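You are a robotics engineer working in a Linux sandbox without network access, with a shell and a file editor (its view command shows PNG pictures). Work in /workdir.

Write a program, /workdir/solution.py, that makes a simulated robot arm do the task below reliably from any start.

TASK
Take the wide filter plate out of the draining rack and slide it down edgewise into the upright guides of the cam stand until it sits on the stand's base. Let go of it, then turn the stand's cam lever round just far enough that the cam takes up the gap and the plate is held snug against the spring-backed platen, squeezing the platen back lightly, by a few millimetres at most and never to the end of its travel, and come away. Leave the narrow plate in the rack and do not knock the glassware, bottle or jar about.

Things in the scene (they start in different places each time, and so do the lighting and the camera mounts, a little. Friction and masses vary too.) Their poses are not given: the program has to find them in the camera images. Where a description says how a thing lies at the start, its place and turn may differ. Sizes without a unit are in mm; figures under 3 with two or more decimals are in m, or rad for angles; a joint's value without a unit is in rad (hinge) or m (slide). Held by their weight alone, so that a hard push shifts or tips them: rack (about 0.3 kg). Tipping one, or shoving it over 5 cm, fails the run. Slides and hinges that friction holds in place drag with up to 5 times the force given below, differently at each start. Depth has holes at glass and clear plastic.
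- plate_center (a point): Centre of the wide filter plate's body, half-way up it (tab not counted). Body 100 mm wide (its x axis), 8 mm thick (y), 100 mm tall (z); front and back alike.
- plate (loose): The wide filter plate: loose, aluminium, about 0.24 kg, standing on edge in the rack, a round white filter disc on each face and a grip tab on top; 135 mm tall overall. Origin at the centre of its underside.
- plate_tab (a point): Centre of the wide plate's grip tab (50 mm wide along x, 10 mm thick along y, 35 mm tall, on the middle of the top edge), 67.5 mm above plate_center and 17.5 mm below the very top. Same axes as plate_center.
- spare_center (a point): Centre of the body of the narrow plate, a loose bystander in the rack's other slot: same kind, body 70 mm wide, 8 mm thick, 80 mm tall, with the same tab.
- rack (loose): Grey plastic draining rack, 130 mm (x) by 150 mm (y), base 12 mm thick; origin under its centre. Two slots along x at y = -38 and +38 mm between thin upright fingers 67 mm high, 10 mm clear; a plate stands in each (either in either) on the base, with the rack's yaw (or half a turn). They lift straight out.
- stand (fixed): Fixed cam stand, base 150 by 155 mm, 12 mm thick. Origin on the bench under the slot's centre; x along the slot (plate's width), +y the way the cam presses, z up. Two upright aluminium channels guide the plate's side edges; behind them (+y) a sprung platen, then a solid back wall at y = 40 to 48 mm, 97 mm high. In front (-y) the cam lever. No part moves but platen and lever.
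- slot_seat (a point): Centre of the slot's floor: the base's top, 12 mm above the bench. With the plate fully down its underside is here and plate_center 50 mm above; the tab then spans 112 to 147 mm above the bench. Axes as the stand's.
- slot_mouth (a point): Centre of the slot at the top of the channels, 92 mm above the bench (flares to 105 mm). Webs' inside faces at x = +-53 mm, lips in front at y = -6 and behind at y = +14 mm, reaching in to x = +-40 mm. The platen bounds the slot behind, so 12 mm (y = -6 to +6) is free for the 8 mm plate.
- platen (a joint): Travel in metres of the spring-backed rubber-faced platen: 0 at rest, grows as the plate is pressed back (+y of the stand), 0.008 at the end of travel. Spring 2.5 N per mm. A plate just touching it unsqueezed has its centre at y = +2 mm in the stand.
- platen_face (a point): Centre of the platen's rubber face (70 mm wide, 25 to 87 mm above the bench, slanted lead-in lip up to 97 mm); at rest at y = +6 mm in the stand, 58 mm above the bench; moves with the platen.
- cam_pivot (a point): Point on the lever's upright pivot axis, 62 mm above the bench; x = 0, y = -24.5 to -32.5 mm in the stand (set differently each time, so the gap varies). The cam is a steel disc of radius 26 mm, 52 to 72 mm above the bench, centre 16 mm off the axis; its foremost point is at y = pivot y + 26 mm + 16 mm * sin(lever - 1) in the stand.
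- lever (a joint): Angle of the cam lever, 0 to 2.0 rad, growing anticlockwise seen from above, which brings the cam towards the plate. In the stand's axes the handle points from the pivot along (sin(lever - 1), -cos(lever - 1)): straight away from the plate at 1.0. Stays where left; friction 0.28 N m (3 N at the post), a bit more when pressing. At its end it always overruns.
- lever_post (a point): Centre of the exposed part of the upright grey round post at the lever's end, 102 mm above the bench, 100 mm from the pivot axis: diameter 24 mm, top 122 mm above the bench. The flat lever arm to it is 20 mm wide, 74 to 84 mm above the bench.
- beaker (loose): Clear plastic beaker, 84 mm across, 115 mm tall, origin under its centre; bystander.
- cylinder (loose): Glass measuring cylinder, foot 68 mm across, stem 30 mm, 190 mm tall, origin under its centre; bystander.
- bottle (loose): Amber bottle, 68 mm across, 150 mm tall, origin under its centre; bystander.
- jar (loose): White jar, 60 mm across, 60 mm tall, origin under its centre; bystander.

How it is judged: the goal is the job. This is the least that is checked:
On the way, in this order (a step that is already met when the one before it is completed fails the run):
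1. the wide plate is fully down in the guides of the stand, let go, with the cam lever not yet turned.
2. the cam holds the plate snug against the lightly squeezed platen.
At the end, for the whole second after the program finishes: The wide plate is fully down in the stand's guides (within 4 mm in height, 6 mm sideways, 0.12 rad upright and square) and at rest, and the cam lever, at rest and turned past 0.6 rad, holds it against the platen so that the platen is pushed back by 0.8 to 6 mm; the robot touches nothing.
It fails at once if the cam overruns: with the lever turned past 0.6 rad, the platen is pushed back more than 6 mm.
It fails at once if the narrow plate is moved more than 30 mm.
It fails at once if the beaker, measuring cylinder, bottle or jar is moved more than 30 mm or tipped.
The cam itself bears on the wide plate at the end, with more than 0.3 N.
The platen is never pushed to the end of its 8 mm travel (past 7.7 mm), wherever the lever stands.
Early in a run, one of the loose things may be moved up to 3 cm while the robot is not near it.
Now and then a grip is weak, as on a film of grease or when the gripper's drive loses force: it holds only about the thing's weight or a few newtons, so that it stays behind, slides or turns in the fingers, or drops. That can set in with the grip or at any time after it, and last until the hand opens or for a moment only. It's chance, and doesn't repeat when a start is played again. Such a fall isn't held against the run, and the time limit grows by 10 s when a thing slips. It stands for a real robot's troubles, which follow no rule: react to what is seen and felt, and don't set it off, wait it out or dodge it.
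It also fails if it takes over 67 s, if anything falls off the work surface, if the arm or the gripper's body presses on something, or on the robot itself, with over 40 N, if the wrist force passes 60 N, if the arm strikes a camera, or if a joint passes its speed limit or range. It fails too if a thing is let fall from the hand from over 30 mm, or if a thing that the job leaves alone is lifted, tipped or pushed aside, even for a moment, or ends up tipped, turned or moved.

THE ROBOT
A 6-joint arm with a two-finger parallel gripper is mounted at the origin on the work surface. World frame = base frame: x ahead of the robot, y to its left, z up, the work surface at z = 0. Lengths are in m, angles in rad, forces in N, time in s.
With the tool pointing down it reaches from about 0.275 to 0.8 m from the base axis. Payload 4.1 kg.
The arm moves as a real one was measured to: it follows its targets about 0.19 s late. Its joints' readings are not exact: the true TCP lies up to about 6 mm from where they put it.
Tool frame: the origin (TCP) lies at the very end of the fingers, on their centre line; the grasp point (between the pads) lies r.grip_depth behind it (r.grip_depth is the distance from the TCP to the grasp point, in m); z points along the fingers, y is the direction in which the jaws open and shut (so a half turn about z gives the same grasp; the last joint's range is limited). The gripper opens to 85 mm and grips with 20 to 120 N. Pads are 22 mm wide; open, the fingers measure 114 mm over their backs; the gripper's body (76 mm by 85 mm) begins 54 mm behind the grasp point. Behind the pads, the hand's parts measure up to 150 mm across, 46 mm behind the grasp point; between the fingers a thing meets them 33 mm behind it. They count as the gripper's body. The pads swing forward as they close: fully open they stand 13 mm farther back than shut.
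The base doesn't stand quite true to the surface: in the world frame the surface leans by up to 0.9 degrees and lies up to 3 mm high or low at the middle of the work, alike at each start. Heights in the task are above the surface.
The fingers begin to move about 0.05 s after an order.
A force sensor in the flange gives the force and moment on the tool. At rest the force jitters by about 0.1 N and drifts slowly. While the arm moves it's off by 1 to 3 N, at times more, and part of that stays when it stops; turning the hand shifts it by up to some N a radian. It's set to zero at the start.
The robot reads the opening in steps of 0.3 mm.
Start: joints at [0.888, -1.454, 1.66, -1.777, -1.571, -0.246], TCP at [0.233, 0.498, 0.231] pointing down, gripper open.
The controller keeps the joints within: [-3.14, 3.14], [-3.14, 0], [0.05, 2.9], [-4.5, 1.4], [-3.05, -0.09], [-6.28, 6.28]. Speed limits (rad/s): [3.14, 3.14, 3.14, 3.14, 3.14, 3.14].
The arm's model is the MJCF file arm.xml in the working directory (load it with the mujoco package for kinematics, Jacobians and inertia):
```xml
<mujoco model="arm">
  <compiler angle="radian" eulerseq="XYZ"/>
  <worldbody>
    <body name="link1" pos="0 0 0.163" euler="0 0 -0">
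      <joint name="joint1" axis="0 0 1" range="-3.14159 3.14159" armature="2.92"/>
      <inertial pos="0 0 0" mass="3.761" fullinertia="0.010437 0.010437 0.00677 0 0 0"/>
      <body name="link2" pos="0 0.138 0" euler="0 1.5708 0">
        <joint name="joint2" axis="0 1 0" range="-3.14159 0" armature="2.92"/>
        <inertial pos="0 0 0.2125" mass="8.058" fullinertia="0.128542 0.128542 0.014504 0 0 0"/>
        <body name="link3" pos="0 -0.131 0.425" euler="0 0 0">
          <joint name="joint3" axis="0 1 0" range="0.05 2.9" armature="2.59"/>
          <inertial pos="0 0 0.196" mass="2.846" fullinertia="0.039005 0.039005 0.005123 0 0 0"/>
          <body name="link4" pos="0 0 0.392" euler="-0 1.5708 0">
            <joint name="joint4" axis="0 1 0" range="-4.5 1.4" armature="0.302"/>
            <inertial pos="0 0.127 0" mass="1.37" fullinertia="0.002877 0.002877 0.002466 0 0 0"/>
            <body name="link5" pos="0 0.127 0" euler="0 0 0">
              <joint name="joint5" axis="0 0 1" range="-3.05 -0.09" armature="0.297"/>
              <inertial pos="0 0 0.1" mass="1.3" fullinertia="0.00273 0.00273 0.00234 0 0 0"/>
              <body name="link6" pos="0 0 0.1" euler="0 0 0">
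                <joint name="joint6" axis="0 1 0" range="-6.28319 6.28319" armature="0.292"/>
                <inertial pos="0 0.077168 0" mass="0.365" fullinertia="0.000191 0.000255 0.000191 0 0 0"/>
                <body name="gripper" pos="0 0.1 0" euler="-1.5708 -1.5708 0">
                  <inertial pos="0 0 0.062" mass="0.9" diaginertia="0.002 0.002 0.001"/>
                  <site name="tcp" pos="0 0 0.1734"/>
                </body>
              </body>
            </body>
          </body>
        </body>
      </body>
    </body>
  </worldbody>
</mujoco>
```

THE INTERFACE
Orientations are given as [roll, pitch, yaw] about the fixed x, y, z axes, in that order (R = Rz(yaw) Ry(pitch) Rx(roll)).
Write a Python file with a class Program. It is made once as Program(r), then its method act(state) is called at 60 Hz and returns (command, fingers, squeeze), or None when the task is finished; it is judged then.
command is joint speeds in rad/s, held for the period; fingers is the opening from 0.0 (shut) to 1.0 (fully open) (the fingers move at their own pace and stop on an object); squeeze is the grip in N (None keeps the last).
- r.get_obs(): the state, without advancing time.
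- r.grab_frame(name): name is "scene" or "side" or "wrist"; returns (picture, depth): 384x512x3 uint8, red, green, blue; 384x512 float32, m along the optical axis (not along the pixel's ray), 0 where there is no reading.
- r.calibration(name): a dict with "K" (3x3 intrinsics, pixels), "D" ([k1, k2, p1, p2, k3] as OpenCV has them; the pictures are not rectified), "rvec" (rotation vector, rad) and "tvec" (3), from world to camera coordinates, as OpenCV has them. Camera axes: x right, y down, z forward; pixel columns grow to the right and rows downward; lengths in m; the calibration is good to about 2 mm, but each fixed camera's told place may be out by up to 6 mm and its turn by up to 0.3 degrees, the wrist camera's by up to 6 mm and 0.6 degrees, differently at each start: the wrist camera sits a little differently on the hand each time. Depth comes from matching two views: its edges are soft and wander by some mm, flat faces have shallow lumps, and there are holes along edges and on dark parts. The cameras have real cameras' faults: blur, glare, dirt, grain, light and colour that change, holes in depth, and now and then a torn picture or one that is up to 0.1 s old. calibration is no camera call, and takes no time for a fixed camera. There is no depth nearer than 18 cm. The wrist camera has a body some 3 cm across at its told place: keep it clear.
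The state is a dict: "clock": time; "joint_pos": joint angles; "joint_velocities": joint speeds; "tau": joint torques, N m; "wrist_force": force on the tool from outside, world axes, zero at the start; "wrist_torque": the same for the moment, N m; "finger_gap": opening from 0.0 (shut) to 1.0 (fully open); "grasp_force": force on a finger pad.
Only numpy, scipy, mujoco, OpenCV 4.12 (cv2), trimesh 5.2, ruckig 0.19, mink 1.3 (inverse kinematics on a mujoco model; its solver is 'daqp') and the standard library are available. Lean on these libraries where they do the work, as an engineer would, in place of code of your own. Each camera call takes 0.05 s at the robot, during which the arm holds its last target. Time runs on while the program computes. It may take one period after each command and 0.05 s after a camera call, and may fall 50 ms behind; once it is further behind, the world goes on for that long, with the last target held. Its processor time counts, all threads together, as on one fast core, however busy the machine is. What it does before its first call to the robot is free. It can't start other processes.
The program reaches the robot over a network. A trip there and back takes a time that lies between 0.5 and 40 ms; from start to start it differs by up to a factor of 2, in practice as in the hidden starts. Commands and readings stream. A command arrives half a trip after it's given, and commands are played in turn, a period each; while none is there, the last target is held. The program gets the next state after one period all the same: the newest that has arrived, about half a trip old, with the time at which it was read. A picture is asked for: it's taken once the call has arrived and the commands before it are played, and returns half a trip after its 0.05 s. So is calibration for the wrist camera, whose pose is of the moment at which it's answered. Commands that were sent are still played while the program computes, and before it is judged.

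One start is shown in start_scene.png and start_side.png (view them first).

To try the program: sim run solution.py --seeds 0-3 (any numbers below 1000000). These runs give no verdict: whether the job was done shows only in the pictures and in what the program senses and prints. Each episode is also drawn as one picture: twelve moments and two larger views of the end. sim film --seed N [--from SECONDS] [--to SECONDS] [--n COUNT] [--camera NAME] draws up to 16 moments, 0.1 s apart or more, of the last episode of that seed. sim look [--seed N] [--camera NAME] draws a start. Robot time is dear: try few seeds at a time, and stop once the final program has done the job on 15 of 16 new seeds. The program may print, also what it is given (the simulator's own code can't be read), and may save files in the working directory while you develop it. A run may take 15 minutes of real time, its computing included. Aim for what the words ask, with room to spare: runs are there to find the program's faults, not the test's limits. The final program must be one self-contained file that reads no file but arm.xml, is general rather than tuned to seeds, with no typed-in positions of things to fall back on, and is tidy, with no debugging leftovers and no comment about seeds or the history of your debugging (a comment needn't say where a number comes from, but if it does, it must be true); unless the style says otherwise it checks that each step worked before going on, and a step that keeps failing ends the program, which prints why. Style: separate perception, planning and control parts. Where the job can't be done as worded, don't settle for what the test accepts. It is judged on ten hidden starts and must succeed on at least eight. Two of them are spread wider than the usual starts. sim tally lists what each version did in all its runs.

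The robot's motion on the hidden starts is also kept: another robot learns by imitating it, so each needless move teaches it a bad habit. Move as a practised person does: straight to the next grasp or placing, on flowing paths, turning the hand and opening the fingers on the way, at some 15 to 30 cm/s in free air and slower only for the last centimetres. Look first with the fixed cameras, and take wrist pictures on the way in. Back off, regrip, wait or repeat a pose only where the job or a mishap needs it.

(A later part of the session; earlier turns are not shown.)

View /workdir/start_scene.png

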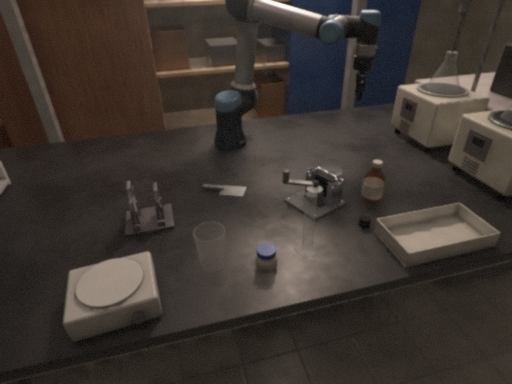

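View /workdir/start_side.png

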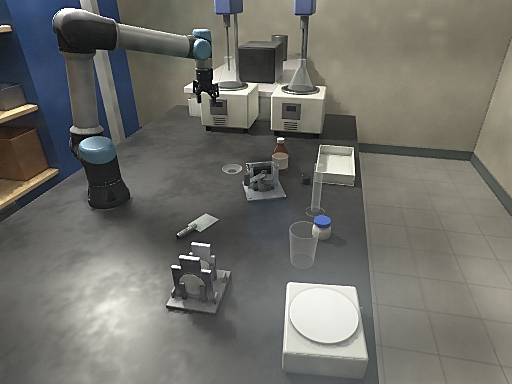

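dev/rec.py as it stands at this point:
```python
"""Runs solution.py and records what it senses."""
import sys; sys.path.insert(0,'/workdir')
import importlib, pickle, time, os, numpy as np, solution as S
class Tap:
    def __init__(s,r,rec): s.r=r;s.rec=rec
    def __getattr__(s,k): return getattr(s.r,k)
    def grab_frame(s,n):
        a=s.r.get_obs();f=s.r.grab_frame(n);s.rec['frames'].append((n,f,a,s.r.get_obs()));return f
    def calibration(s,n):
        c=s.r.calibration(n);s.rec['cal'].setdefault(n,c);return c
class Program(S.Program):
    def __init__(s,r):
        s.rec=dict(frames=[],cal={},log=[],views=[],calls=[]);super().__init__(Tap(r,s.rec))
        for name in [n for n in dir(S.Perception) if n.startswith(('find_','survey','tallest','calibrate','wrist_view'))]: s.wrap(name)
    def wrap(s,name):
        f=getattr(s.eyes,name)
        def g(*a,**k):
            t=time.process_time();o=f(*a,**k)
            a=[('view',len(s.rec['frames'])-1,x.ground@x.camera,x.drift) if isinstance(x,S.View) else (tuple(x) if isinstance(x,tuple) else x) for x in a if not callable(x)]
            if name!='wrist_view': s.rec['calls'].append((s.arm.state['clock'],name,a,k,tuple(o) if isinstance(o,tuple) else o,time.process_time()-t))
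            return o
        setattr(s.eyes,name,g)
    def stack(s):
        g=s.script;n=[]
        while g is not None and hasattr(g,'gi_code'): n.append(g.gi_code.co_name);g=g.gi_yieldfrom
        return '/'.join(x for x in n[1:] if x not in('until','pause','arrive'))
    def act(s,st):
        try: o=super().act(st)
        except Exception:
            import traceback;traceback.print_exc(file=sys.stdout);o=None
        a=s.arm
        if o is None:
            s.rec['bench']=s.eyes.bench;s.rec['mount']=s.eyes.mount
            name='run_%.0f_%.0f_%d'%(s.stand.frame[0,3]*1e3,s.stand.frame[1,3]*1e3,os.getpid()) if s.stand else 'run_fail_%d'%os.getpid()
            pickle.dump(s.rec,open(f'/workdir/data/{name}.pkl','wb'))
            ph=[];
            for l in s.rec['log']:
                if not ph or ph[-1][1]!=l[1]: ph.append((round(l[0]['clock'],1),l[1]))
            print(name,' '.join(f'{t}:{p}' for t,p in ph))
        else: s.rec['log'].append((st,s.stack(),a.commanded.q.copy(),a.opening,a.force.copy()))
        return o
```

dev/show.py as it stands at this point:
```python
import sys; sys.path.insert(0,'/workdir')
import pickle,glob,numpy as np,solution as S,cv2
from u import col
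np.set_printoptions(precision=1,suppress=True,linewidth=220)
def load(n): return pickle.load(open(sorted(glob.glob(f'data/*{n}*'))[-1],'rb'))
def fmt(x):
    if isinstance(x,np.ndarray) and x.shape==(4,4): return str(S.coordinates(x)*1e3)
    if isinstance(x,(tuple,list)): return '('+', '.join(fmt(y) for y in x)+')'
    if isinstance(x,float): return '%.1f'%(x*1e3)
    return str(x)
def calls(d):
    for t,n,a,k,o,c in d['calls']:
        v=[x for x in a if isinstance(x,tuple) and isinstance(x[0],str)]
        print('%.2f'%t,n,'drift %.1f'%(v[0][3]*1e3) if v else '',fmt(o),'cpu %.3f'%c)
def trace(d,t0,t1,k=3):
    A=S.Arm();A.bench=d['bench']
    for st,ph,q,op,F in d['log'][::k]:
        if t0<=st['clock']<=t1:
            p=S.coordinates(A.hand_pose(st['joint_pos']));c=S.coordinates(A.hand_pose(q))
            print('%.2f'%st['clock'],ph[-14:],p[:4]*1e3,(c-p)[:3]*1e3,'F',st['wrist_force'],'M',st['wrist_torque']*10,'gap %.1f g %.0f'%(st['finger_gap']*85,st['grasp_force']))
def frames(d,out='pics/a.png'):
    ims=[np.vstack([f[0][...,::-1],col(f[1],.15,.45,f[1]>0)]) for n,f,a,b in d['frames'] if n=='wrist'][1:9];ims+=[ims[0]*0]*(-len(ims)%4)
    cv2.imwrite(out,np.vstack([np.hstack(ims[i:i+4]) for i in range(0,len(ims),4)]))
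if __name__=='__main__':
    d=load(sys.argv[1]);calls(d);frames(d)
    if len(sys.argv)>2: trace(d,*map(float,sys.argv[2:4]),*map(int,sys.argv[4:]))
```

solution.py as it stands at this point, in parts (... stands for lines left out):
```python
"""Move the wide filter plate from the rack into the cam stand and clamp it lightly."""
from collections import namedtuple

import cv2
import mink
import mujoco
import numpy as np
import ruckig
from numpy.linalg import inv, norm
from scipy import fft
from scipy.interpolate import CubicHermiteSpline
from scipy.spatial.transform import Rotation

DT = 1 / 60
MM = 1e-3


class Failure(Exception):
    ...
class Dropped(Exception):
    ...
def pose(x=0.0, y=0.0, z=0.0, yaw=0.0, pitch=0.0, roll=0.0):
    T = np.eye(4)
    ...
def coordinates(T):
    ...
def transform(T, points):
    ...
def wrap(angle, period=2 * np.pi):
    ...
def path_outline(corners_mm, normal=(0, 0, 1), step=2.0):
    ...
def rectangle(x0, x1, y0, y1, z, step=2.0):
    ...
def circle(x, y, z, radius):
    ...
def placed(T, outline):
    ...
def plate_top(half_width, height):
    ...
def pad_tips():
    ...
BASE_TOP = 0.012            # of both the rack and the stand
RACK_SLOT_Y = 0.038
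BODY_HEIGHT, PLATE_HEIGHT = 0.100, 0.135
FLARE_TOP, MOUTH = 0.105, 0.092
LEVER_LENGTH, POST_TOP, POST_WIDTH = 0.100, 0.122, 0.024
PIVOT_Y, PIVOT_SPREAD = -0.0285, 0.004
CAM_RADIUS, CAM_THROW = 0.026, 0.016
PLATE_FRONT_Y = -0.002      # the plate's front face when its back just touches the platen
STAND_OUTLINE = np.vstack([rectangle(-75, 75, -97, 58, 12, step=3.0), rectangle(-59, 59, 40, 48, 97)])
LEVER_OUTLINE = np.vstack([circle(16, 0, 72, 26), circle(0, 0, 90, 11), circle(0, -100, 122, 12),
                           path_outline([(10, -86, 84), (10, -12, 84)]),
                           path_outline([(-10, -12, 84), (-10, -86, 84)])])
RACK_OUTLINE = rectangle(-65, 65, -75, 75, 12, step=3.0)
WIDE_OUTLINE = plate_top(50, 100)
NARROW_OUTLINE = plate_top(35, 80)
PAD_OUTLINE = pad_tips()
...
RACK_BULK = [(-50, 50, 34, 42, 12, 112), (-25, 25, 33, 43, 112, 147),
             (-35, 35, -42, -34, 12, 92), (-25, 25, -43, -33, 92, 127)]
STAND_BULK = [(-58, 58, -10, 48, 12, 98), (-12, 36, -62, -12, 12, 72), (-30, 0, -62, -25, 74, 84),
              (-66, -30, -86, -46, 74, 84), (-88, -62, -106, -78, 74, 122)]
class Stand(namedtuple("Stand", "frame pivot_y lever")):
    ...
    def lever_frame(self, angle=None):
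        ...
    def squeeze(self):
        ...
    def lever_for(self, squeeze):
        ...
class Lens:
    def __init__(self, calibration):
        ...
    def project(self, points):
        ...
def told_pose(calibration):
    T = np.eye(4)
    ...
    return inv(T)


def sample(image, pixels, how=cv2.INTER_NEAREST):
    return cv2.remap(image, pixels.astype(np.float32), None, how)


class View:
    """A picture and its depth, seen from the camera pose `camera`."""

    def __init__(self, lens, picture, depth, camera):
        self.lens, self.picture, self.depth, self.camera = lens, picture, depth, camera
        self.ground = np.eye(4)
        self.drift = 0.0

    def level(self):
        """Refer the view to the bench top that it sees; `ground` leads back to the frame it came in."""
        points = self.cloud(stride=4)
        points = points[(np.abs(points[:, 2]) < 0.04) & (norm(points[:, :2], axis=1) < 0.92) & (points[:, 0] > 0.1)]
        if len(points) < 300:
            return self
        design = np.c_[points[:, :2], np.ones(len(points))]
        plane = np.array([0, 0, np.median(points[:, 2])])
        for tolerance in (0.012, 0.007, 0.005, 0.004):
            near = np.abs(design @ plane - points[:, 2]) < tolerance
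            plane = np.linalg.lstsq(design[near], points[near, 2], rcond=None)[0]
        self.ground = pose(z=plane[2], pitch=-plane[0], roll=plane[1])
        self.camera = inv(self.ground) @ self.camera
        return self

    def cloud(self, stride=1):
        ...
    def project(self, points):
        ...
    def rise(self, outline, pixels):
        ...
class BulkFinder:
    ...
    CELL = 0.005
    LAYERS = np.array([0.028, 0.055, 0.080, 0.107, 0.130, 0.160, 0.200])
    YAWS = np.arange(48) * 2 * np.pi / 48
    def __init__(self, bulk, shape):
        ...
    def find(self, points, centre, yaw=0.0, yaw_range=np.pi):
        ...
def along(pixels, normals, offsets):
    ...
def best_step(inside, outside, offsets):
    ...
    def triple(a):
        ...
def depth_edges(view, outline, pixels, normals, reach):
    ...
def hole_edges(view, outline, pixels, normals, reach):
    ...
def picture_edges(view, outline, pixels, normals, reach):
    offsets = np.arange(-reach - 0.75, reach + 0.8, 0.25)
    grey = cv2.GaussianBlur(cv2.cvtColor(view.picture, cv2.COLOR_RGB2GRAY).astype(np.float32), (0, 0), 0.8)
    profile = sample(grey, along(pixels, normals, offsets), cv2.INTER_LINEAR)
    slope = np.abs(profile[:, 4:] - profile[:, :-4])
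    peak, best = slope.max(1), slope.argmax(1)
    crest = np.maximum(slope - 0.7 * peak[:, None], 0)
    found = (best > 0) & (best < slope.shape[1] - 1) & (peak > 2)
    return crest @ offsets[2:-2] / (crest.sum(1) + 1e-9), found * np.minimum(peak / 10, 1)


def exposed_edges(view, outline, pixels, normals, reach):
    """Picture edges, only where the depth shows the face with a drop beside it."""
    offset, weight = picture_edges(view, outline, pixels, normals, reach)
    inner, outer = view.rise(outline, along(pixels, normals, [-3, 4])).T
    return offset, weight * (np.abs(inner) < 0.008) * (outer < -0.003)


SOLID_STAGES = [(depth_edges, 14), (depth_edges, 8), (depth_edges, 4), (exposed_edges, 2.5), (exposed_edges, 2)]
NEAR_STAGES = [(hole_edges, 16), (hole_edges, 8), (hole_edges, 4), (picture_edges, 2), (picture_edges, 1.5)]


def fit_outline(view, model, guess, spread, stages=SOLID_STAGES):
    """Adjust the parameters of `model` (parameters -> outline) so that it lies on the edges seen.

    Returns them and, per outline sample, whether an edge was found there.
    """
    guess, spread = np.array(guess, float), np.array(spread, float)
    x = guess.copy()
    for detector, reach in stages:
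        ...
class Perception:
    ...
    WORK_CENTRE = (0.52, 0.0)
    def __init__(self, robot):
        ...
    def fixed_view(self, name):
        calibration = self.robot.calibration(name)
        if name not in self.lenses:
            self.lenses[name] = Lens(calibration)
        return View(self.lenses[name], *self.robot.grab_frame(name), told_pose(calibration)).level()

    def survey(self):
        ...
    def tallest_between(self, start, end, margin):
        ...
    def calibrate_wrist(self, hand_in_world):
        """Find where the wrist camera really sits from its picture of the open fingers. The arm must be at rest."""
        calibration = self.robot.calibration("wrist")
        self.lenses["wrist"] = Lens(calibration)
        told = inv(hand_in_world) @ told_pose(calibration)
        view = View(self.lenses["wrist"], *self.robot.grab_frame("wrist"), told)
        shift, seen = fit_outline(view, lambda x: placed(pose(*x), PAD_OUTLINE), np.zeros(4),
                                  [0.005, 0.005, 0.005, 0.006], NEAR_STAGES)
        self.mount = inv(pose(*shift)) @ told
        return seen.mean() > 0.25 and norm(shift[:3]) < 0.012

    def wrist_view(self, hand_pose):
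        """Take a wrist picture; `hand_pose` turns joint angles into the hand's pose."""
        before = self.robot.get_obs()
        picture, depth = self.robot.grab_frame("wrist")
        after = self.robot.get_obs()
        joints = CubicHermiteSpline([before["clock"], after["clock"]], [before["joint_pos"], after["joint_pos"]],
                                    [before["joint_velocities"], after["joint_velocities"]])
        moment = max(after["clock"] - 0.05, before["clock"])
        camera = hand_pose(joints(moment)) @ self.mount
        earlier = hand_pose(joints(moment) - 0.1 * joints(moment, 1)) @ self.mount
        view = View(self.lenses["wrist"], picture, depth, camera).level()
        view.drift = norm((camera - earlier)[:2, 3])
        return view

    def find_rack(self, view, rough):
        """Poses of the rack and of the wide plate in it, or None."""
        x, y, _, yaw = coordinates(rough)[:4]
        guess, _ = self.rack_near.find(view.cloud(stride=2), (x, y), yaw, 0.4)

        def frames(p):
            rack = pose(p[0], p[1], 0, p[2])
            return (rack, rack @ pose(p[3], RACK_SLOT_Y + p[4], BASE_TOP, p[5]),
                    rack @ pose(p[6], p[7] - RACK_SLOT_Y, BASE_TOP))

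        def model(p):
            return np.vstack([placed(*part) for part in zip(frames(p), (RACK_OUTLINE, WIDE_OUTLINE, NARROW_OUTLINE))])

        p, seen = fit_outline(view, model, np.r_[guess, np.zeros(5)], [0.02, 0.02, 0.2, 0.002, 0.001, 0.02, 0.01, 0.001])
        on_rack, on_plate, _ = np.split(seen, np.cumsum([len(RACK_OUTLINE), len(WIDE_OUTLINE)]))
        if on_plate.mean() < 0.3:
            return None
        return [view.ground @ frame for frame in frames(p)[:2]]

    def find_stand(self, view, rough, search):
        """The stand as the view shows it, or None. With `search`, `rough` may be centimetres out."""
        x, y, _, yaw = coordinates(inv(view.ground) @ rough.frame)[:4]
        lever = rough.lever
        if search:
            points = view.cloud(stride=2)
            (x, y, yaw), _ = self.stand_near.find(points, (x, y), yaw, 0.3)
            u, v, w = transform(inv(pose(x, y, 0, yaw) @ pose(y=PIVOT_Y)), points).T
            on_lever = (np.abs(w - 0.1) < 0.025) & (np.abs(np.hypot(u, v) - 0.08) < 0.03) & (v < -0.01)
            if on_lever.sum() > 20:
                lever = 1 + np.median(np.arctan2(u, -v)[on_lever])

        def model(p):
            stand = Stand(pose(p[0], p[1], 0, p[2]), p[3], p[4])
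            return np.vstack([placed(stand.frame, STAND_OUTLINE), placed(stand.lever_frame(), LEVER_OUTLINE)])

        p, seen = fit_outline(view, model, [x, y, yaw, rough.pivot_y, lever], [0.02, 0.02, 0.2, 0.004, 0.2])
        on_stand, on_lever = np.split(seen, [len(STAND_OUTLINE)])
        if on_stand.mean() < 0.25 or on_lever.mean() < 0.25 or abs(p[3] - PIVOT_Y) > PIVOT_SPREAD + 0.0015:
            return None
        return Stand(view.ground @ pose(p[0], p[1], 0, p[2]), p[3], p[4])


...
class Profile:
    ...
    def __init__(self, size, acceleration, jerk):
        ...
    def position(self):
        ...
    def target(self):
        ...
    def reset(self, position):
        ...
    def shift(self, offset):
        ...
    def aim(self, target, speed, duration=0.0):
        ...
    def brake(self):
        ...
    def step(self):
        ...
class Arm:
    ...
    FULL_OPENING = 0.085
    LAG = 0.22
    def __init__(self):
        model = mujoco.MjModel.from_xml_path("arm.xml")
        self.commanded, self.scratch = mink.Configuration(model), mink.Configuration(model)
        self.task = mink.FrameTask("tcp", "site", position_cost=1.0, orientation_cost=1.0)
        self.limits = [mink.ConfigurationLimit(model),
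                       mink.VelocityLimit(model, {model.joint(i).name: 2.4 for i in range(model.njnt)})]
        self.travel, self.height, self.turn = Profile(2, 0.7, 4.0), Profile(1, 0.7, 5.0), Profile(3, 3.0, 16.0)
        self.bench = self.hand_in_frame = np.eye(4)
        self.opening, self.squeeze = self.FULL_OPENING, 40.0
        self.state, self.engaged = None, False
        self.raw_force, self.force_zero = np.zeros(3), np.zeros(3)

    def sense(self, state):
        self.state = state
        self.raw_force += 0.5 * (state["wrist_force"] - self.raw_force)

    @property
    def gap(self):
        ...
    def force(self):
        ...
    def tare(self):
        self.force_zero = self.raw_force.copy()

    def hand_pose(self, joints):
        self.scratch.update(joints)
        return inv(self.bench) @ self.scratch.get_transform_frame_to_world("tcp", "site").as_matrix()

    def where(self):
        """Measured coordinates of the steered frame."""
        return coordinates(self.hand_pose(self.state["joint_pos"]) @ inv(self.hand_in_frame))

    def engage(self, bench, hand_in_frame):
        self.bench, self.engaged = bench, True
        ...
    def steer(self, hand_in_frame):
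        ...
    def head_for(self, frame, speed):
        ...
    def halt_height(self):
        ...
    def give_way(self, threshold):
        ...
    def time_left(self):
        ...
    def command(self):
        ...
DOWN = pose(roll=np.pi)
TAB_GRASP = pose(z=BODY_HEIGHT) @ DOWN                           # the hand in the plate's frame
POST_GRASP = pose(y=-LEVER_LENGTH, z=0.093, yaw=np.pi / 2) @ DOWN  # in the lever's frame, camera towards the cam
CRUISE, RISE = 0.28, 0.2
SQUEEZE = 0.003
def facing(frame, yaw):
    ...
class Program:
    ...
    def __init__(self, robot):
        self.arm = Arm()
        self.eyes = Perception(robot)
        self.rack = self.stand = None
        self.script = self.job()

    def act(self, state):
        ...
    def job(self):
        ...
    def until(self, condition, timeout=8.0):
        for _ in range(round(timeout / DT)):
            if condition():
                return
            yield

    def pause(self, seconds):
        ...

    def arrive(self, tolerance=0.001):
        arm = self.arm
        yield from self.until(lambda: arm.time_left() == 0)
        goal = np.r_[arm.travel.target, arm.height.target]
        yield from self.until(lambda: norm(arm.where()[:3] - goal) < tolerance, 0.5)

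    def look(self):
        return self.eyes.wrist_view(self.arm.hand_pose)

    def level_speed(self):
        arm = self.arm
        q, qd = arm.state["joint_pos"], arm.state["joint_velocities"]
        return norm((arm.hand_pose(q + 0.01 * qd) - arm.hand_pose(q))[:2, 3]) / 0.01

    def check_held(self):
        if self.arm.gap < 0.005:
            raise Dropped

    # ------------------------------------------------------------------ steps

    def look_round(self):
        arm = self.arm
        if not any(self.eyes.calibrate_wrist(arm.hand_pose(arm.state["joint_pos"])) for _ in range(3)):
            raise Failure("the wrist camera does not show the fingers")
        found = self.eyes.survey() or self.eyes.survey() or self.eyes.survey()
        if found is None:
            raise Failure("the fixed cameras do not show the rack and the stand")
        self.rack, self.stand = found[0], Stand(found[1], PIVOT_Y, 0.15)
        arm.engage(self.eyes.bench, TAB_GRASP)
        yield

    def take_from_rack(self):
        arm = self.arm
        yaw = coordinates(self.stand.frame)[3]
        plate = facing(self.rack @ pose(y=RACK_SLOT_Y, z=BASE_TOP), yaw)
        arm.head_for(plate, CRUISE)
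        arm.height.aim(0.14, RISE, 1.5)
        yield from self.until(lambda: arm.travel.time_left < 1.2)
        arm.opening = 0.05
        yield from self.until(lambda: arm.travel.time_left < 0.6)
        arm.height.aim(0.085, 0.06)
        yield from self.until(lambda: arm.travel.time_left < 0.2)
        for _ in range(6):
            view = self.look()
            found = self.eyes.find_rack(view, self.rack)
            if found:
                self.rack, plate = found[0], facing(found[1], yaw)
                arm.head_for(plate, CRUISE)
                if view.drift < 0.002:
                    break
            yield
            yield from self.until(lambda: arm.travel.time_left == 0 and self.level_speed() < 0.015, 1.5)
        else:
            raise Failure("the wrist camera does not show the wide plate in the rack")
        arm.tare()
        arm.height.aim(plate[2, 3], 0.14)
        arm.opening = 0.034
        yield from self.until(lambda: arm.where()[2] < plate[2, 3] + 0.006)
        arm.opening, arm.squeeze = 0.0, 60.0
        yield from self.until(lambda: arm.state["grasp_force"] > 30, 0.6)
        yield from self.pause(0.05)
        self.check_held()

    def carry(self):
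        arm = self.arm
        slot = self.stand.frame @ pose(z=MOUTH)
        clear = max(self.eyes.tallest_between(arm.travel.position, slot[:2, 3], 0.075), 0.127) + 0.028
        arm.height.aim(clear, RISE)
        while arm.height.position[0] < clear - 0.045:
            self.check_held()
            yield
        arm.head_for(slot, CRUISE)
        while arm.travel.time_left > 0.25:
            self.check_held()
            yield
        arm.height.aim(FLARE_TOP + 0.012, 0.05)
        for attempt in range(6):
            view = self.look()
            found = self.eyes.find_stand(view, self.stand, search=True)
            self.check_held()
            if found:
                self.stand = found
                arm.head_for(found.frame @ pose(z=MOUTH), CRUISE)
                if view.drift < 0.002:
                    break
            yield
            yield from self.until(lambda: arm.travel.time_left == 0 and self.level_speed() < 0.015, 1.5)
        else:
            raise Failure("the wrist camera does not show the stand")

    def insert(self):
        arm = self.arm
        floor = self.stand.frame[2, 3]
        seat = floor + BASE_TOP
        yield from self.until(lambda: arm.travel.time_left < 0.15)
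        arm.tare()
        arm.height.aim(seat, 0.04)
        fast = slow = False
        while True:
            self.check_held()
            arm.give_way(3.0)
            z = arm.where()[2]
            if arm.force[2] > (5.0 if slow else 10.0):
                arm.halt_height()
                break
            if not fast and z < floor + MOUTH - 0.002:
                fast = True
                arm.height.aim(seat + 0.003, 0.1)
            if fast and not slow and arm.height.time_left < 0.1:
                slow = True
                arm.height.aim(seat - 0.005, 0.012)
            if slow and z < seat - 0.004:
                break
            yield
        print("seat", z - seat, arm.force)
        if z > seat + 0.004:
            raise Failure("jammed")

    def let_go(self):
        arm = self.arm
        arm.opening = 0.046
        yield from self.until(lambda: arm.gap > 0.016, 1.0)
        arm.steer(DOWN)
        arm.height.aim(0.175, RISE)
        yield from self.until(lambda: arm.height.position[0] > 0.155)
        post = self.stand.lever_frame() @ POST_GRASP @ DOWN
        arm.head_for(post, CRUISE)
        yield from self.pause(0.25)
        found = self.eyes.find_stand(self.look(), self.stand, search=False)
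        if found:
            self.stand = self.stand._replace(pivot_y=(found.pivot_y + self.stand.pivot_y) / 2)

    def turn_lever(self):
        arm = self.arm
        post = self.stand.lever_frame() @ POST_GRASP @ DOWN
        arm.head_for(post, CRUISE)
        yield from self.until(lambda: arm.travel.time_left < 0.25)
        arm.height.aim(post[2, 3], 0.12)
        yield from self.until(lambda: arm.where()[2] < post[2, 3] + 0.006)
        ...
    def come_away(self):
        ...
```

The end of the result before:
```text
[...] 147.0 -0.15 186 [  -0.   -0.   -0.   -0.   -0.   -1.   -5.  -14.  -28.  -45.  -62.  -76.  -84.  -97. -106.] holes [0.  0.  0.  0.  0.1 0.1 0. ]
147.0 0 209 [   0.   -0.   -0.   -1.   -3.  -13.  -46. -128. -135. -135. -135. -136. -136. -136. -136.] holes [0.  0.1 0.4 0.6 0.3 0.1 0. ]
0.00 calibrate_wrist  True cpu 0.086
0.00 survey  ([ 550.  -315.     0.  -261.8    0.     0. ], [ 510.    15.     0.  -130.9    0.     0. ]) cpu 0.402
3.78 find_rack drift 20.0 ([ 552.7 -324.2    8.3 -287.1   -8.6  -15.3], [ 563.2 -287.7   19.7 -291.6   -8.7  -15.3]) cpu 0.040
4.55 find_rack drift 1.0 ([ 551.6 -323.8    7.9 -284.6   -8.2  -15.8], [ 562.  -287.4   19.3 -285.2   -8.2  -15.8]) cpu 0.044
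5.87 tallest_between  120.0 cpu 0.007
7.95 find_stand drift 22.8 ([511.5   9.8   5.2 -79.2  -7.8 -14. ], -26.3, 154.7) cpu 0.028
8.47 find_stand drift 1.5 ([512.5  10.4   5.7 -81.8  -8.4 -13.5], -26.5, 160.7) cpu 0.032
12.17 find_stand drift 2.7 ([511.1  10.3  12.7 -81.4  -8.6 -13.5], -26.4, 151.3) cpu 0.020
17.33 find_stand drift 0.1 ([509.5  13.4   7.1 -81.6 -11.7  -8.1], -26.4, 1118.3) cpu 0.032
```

```bash
cd /workdir; cat > dev/t3.py <<'E'
from show import *
row=[]
for nm in('8230','8229'):
    d=load(nm);L=S.Lens(d['cal']['wrist'])
    for t,n,a,k,o,c in [c for c in d['calls'] if c[1]=='find_stand'][:2]:
        im,dep=d['frames'][a[0][1]][1];v=S.View(L,im,dep,S.TAB_GRASP@d['mount'])
        O=np.vstack([S.WIDE_OUTLINE,S.rectangle(-50,50,-4,4,0)]);p=v.project(O[:,0])
        for base in(im[...,::-1],col(dep,.17,.33,dep>0)):
            b=cv2.resize(base[120:360,190:270],None,fx=5,fy=5,interpolation=cv2.INTER_CUBIC)
            for x in p[::2]: cv2.circle(b,(int((x[0]-190)*5+2),int((x[1]-120)*5+2)),1,(255,0,255),-1)
            row.append(b)
cv2.imwrite('pics/a.png',np.hstack(row[2:4]+row[4:]))
E
python dev/t3.py
```

View /workdir/pics/a.png

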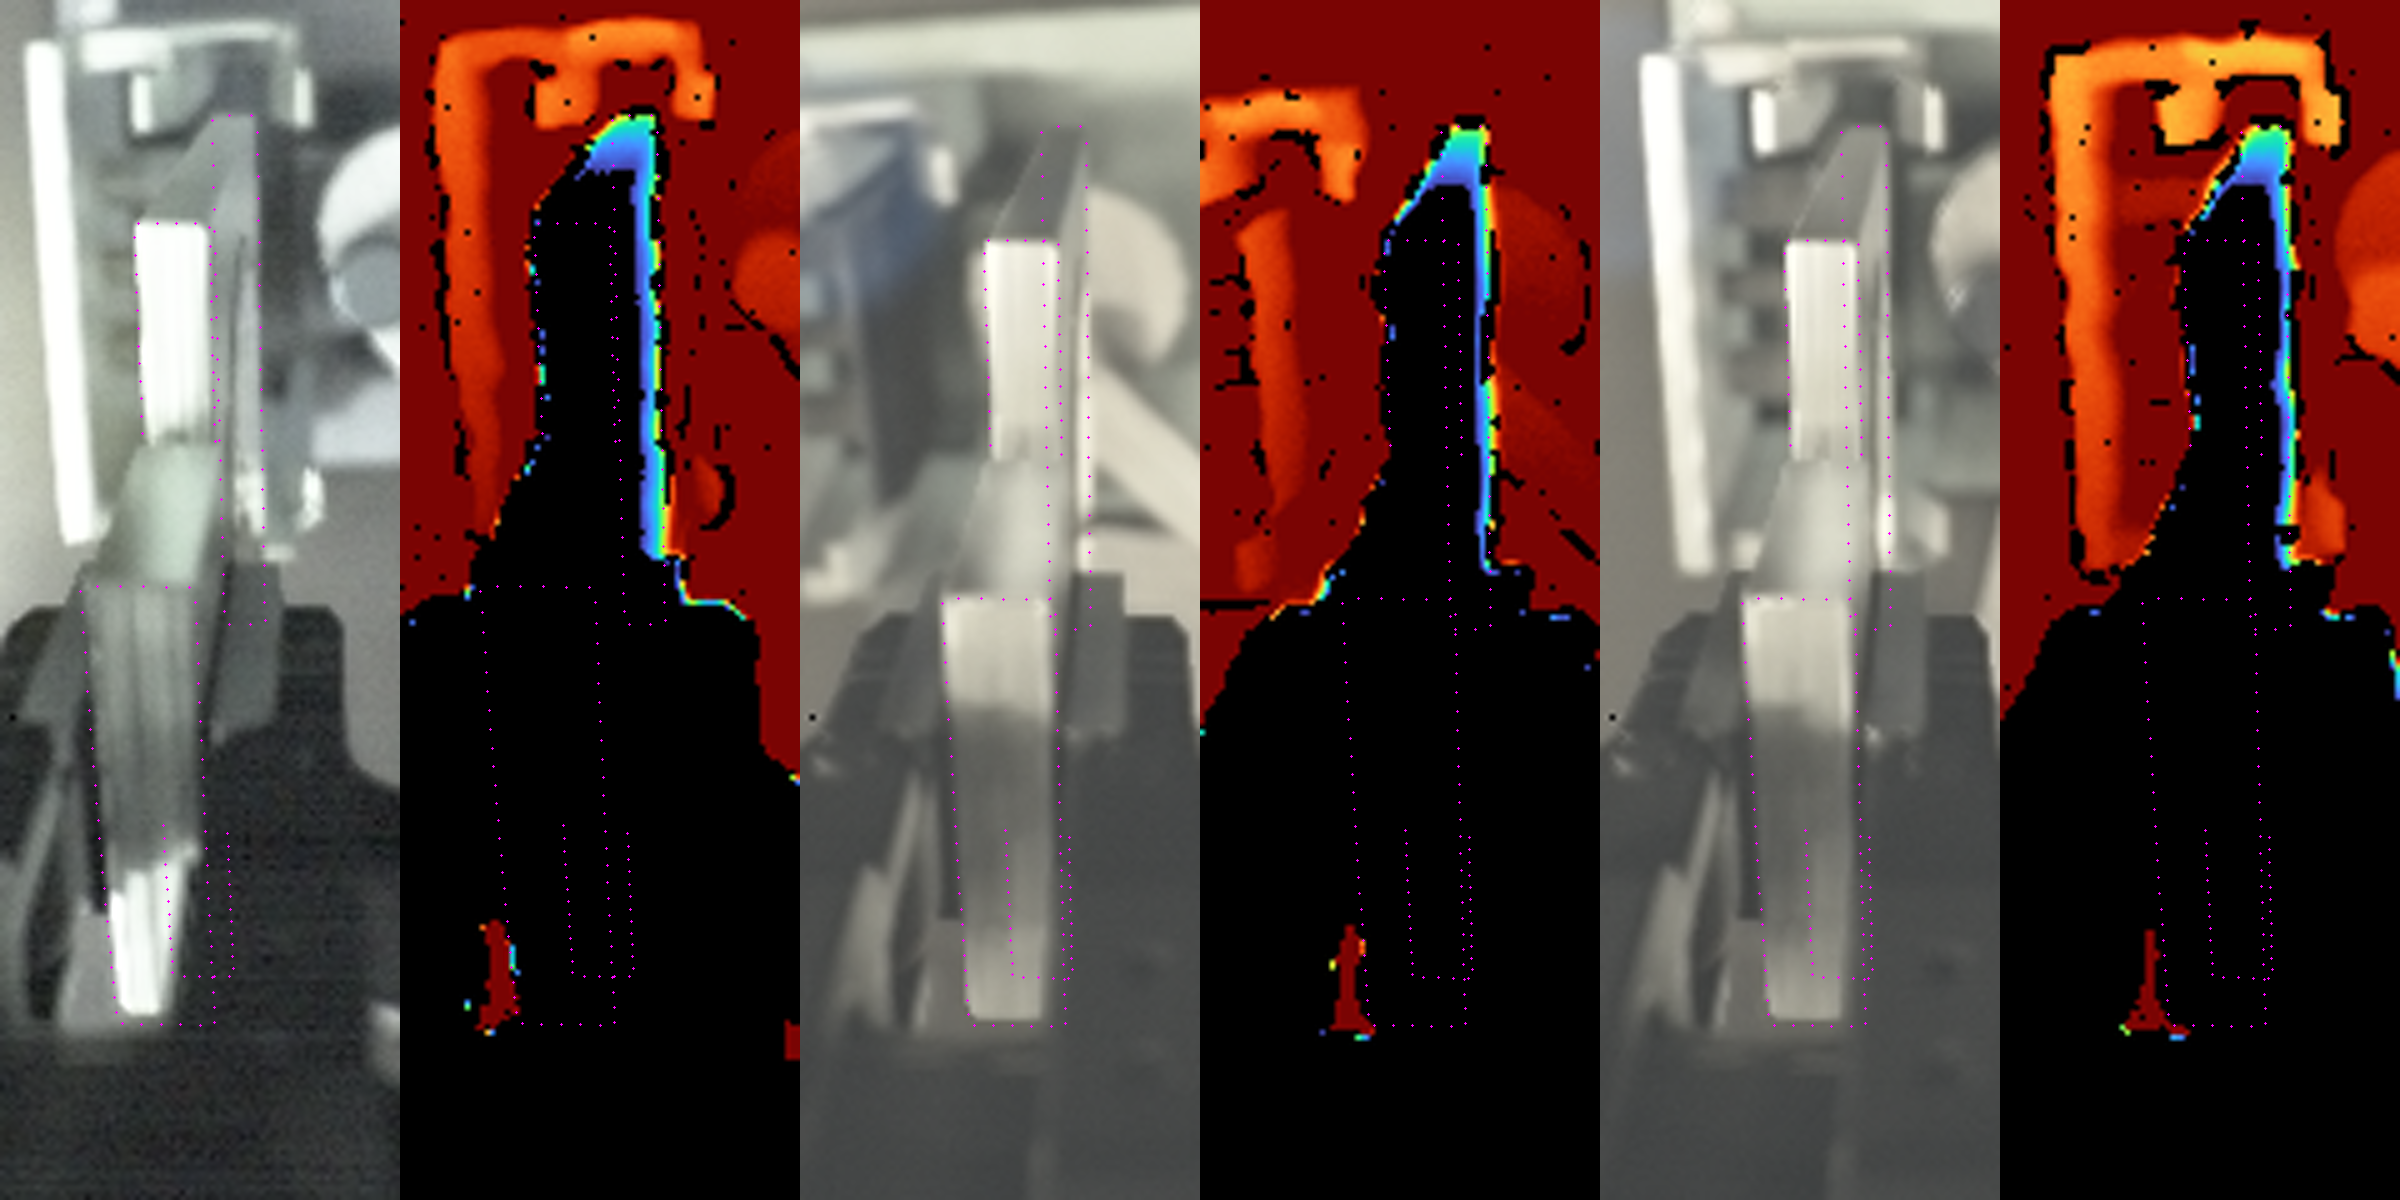

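```bash
cd /workdir; python - <<'E'
s=open('solution.py').read()
def rep(a,b,new):
    global s
    i=s.index(a);j=s.index(b,i);s=s[:i]+new+s[j:]
def sub(a,b):
    global s
    assert s.count(a)==1,a
    s=s.replace(a,b)
sub("from collections import namedtuple","from collections import deque, namedtuple")
sub("from scipy.interpolate import CubicHermiteSpline","from scipy.interpolate import interp1d")
rep("class View:","    def level(self)",'''class View:
    """A picture and its depth. A picture may be a little old, so `trail` holds the camera's latest poses, newest first."""

    def __init__(self, lens, picture, depth, trail):
        self.lens, self.depth, self.trail = lens, depth, trail
        self.grey = cv2.GaussianBlur(cv2.cvtColor(picture, cv2.COLOR_RGB2GRAY).astype(np.float32), (0, 0), 0.8)
        self.camera, self.ground = trail[0], np.eye(4)
        moved = (trail[0] - trail[-1])[:3, 3]
        self.level_drift, self.height_drift = norm(moved[:2]), abs(moved[2])

    def to_bench(self, frame, expected):
        """Transform from this view to the bench frame, for the picture's age that puts `frame` nearest `expected`."""
        return min((camera @ inv(self.camera) for camera in self.trail),
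                   key=lambda T: norm((T @ frame - expected)[:3, 3]))

''')
sub("    grey = cv2.GaussianBlur(cv2.cvtColor(view.picture, cv2.COLOR_RGB2GRAY).astype(np.float32), (0, 0), 0.8)\n    profile = sample(grey,","    profile = sample(view.grey,")
rep("def exposed_edges","SOLID_STAGES",'''def exposed_edges(view, outline, pixels, normals, reach):
    """Edges that the depth shows to be in sight: taken from the picture, and from the depth where that is washed out."""
    offset, weight = picture_edges(view, outline, pixels, normals, reach)
    rise = view.rise(outline, along(pixels, normals, np.arange(-3, 5)))
    in_sight = (np.abs(rise[:, 0]) < 0.008) & (rise[:, -1] < -0.003)
    dropped = np.nan_to_num(np.clip(rise / np.minimum(rise[:, -1:], -0.003), 0, 1), nan=0.5)
    outward = np.cross(outline[:, 1], outline[:, 2])
    silhouette = ((outline[:, 0] - view.camera[:3, 3]) * outward).sum(1) > -0.01
    support = 0.2 * silhouette
    blend = (weight * offset + support * (4.5 - dropped.sum(1))) / (weight + support + 1e-9)
    return blend, in_sight * (weight + support)


''')
sub("*self.robot.grab_frame(name), told_pose(calibration))","*self.robot.grab_frame(name), [told_pose(calibration)])")
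sub('*self.robot.grab_frame("wrist"), told)','*self.robot.grab_frame("wrist"), [told])')
rep("    def wrist_view","    def find_rack",'''    def wrist_view(self, arm):
        picture, depth = self.robot.grab_frame("wrist")
        arm.sense(self.robot.get_obs())
        trail = [arm.hand_pose_ago(0.05 + age) @ self.mount for age in np.linspace(0, 0.1, 7)]
        return View(self.lenses["wrist"], picture, depth, trail).level()

''')
sub('''        if on_plate.mean() < 0.3:
            return None
        return [view.ground @ frame for frame in frames(p)[:2]]''','''        if on_plate.sum() < 35 or on_rack.sum() < 20:
            return None
        rack, plate, _ = frames(p)
        to_bench = view.to_bench(rack, rough)
        return to_bench @ rack, to_bench @ plate''')
sub('''        return Stand(view.ground @ pose(p[0], p[1], 0, p[2]), p[3], p[4])''','''        frame = pose(p[0], p[1], 0, p[2])
        return Stand(view.to_bench(frame, rough.frame) @ frame, p[3], p[4])''')
sub("if on_stand.mean() < 0.25 or on_lever.mean() < 0.25","if on_stand.sum() < 45 or on_lever.sum() < 40")
sub("        self.state, self.engaged = None, False\n","        self.state, self.engaged = None, False\n        self.history = deque(maxlen=30)\n")
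sub("        self.state = state\n","""        self.state = state
        if not self.history or state["clock"] > self.history[-1]["clock"]:
            self.history.append(state)
""")
sub("    def where(self):",'''    def hand_pose_ago(self, seconds):
        clocks, joints = (np.array([state[key] for state in self.history]) for key in ("clock", "joint_pos"))
        return self.hand_pose(interp1d(clocks, joints, axis=0)(max(clocks[-1] - seconds, clocks[0])))

    def level_speed(self):
        joints = self.state["joint_pos"]
        ahead = self.hand_pose(joints + 0.01 * self.state["joint_velocities"])
        return norm((ahead - self.hand_pose(joints))[:2, 3]) / 0.01

    def where(self):''')
rep("    def look(self)","    def check_held",'''    def look(self):
        return self.eyes.wrist_view(self.arm)

    def home_in(self, locate, hover, sink_speed, name):
        """Finish a travel over a thing while sinking towards `hover`, correcting the aim by wrist pictures.

        `locate` takes a view and returns the frame to head for, or None. The first picture, taken in level flight,
        fixes the thing's height; the next, taken while sinking straight down, fixes its place.
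        """
        arm = self.arm
        yield from self.until(lambda: arm.travel.time_left < 0.25)
        height_known = False
        for _ in range(7):
            view = self.look()
            goal = locate(view)
            if goal is not None:
                arm.head_for(goal, CRUISE)
                height_known |= view.height_drift < 0.002
                if height_known and view.level_drift < 0.002:
                    return goal
                arm.height.aim(hover, sink_speed)
            yield
            yield from self.until(lambda: arm.travel.time_left == 0 and arm.level_speed() < 0.02, 1.5)
        raise Failure(f"the wrist camera does not show {name}")

''')
sub("    def check_held(self):\n        if self.arm.gap < 0.005:\n            raise Dropped\n\n","")
sub("""        for _ in range(round(timeout / DT)):
            if condition():""","""        for _ in range(round(timeout / DT)):
            if self.holding and self.arm.gap < 0.005:
                self.holding = False
                raise Dropped
            if condition():""")
sub("        self.rack = self.stand = None\n","        self.rack = self.stand = None\n        self.holding = False\n")
i=s.index("    def take_from_rack")
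s=s[:i]+'''    def take_from_rack(self):
        arm = self.arm
        yaw = coordinates(self.stand.frame)[3]

        def locate(view):
            found = self.eyes.find_rack(view, self.rack)
            if found:
                self.rack = found[0]
                return facing(found[1], yaw)

        arm.head_for(facing(self.rack @ pose(y=RACK_SLOT_Y), yaw), CRUISE)
        arm.height.aim(0.145, RISE, 1.0)
        arm.opening = 0.05
        plate = yield from self.home_in(locate, 0.085, 0.07, "the wide plate in the rack")
        arm.tare()
        arm.height.aim(plate[2, 3], 0.15)
        arm.opening = 0.034
        yield from self.until(lambda: arm.where()[2] < plate[2, 3] + 0.008)
        arm.opening, arm.squeeze = 0.0, 40.0
        yield from self.until(lambda: arm.state["grasp_force"] > 25, 0.6)
        self.holding = True

    def carry(self):
        arm = self.arm

        def locate(view):
            found = self.eyes.find_stand(view, self.stand, search=True)
            if found:
                self.stand = found
                return found.frame @ pose(z=MOUTH)

        slot = self.stand.frame @ pose(z=MOUTH)
        clear = max(self.eyes.tallest_between(arm.travel.position, slot[:2, 3], 0.075), 0.127) + 0.028
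        arm.height.aim(clear, RISE)
        yield from self.until(lambda: arm.height.position[0] > clear - 0.045)
        arm.head_for(slot, CRUISE)
        yield from self.home_in(locate, FLARE_TOP + 0.008, 0.06, "the stand")

    def insert(self):
        arm = self.arm
        floor = self.stand.frame[2, 3]
        seat = floor + BASE_TOP
        arm.tare()

        def sink(height, speed, done, limit):
            def stop():
                arm.give_way(3.0)
                return arm.force[2] > limit or done()
            arm.height.aim(height, speed)
            yield from self.until(stop)
            return arm.force[2] > limit

        touched = ((yield from sink(seat, 0.045, lambda: arm.where()[2] < floor + MOUTH + 0.002, 10))
                   or (yield from sink(seat + 0.003, 0.12, lambda: arm.height.time_left < 0.1, 10))
                   or (yield from sink(seat - 0.006, 0.014, lambda: arm.where()[2] < seat - 0.005, 4)))
        arm.halt_height()
        z = arm.where()[2]
        print("seat", touched, round((z - seat) * 1e3, 1), arm.force.round(1))
        if z > seat + 0.004:
            raise Failure("jammed")

    def let_go(self):
        arm = self.arm
        self.holding = False
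        arm.opening = 0.046
        yield from self.until(lambda: arm.gap > 0.012, 1.0)
        arm.steer(DOWN)
        arm.height.aim(0.175, RISE)
        yield from self.until(lambda: arm.height.position[0] > 0.155)
        post = self.stand.lever_frame() @ POST_GRASP @ DOWN
        arm.head_for(post, CRUISE)
        yield from self.pause(0.25)
        found = self.eyes.find_stand(self.look(), self.stand, search=False)
        if found:
            self.stand = self.stand._replace(pivot_y=(found.pivot_y + self.stand.pivot_y) / 2)

    def turn_lever(self):
        arm = self.arm
        post = self.stand.lever_frame() @ POST_GRASP @ DOWN
        arm.head_for(post, CRUISE)
        yield from self.until(lambda: arm.travel.time_left < 0.3)
        arm.height.aim(post[2, 3], 0.14)
        yield from self.until(lambda: arm.where()[2] < post[2, 3] + 0.02)
        arm.opening, arm.squeeze = POST_WIDTH + 0.003, 60.0
        yield from self.until(lambda: arm.time_left() == 0)
        arm.steer(POST_GRASP)
        arm.tare()
        goal = self.stand.lever_for(SQUEEZE)
        arm.turn.aim(arm.turn.position + (goal + 0.018 - self.stand.lever, 0, 0), 0.9)
        yield from self.until(lambda: arm.time_left() == 0)
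        yield from self.pause(0.35)
        self.stand = self.stand._replace(lever=goal)

    def come_away(self):
        arm = self.arm
        arm.opening = 0.05
        yield from self.until(lambda: arm.gap > 0.03, 1.0)
        arm.steer(DOWN)
        arm.height.aim(0.24, RISE)
        yield from self.arrive(0.006)
        found = self.eyes.find_stand(self.look(), self.stand, search=False)
        print("planned", np.round(self.stand[1:], 4), "seen", found and (np.round(found[1:], 4), round(found.squeeze() * 1e3, 2)))
'''
open('solution.py','w').write(s)
s=open('dev/rec.py').read()
sub("x.ground@x.camera,x.drift)","x.trail,x.level_drift,x.height_drift)")
sub("        if o is None:\n","        if o is None:\n            for n in('scene','side','wrist'): s.eyes.robot.grab_frame(n)\n")
open('dev/rec.py','w').write(s)
E
sed -i "s/'drift %.1f'%(v\[0\]\[3\]\*1e3)/'drift %.1f %.1f'%(v[0][3]*1e3,v[0][4]*1e3)/" dev/show.py
rm data/run_*; sim run dev/rec.py --seeds 0-7 | grep -v drawn
```

```text
seed 0: ran (17.59 s, 0.27 s of it while the program computed)
  peaks (forces smoothed over 0.04 s; joint_speed as a share of its limit): {'wrist_N': 15.38, 'joint_speed': 0.4}
  printed:
    seat True -3.0 [-1.3  0.3  6.3]
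    planned [-0.0247  0.9814] seen (array([-0.0249,  1.0192]), np.float64(3.45))
    run_671_44_11565 0.0:look_round 0.5:take_from_rack/home_in 3.7:take_from_rack 5.1:carry 5.8:carry/home_in 8.0:insert/sink 10.4:let_go 11.3:turn_lever 14.6:come_away
seed 1: ran (19.77 s, 0.38 s of it while the program computed)
  peaks (forces smoothed over 0.04 s; joint_speed as a share of its limit): {'wrist_N': 12.73, 'joint_speed': 0.44}
  printed:
    seat True 0.5 [-1.1 -0.2  6.4]
    planned [-0.0287  1.2356] seen (array([-0.0285,  1.2572]), np.float64(3.58))
    run_655_90_11567 0.0:look_round 0.7:take_from_rack/home_in 4.9:take_from_rack 6.2:carry 7.0:carry/home_in 9.7:insert/sink 12.4:let_go 13.2:turn_lever 16.8:come_away
seed 2: ran (17.64 s, 0.24 s of it while the program computed)
  peaks (forces smoothed over 0.04 s; joint_speed as a share of its limit): {'wrist_N': 13.95, 'joint_speed': 0.49}
  printed:
    seat True 3.6 [-0.4  0.2  4.7]
    planned [-0.0264  1.0889] seen (array([-0.0265,  1.1109]), np.float64(3.25))
    run_512_11_11569 0.0:look_round 0.4:take_from_rack/home_in 4.3:take_from_rack 5.6:carry 6.2:carry/home_in 8.6:insert/sink 10.6:let_go 11.4:turn_lever 14.6:come_away
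seed 3: ran (19.27 s, 0.42 s of it while the program computed)
  peaks (forces smoothed over 0.04 s; joint_speed as a share of its limit): {'wrist_N': 17.13, 'joint_speed': 0.53}
  printed:
    seat True 0.3 [0.1 0.2 4.4]
    planned [-0.0281  1.1956] seen (array([-0.0276,  1.2484]), np.float64(4.3))
    run_475_187_11570 0.0:look_round 0.7:take_from_rack/home_in 4.8:take_from_rack 6.0:carry 6.8:carry/home_in 9.4:insert/sink 12.2:let_go 13.0:turn_lever 16.3:come_away
seed 4: ran (19.22 s, 0.21 s of it while the program computed)
  peaks (forces smoothed over 0.04 s; joint_speed as a share of its limit): {'wrist_N': 13.3, 'joint_speed': 0.49}
  printed:
    seat True 1.2 [-1.8  0.7  5.2]
    planned [-0.0293  1.269 ] seen (array([-0.0293,  1.2932]), np.float64(3.33))
    run_678_19_13835 0.0:look_round 0.5:take_from_rack/home_in 4.7:take_from_rack 6.0:carry 6.8:carry/home_in 9.3:insert/sink 12.1:let_go 12.9:turn_lever 16.3:come_away
seed 5: ran (18.65 s, 0.17 s of it while the program computed)
  peaks (forces smoothed over 0.04 s; joint_speed as a share of its limit): {'wrist_N': 13.16, 'joint_speed': 0.43}
  printed:
    seat True 2.2 [-0.4  0.1  4.9]
    planned [-0.0293  1.2752] seen (array([-0.0294,  1.3024]), np.float64(3.35))
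    run_497_264_13946 0.0:look_round 0.4:take_from_rack/home_in 4.3:take_from_rack 5.5:carry 6.2:carry/home_in 9.0:insert/sink 11.3:let_go 12.1:turn_lever 15.7:come_away
seed 6: ran (18.26 s, 0.18 s of it while the program computed)
  peaks (forces smoothed over 0.04 s; joint_speed as a share of its limit): {'wrist_N': 11.01, 'joint_speed': 0.41}
  printed:
    seat True 1.2 [-1.3 -0.1  7.2]
    planned [-0.0276  1.1621] seen (array([-0.0276,  1.1951]), np.float64(3.54))
    run_710_29_14058 0.0:look_round 0.5:take_from_rack/home_in 4.3:take_from_rack 5.6:carry 6.3:carry/home_in 8.3:insert/sink 10.9:let_go 11.7:turn_lever 15.3:come_away
seed 7: ran (19.39 s, 0.15 s of it while the program computed)
  peaks (forces smoothed over 0.04 s; joint_speed as a share of its limit): {'wrist_N': 11.23, 'joint_speed': 0.4}
  printed:
    seat True 1.9 [-0.2 -0.7  5.1]
    planned [-0.0254  1.0244] seen (array([-0.025 ,  1.0642]), np.float64(3.98))
    run_690_134_14061 0.0:look_round 0.4:take_from_rack/home_in 4.2:take_from_rack 5.6:carry 6.4:carry/home_in 9.6:insert/sink 12.3:let_go 13.1:turn_lever 16.4:come_away
8 run
```

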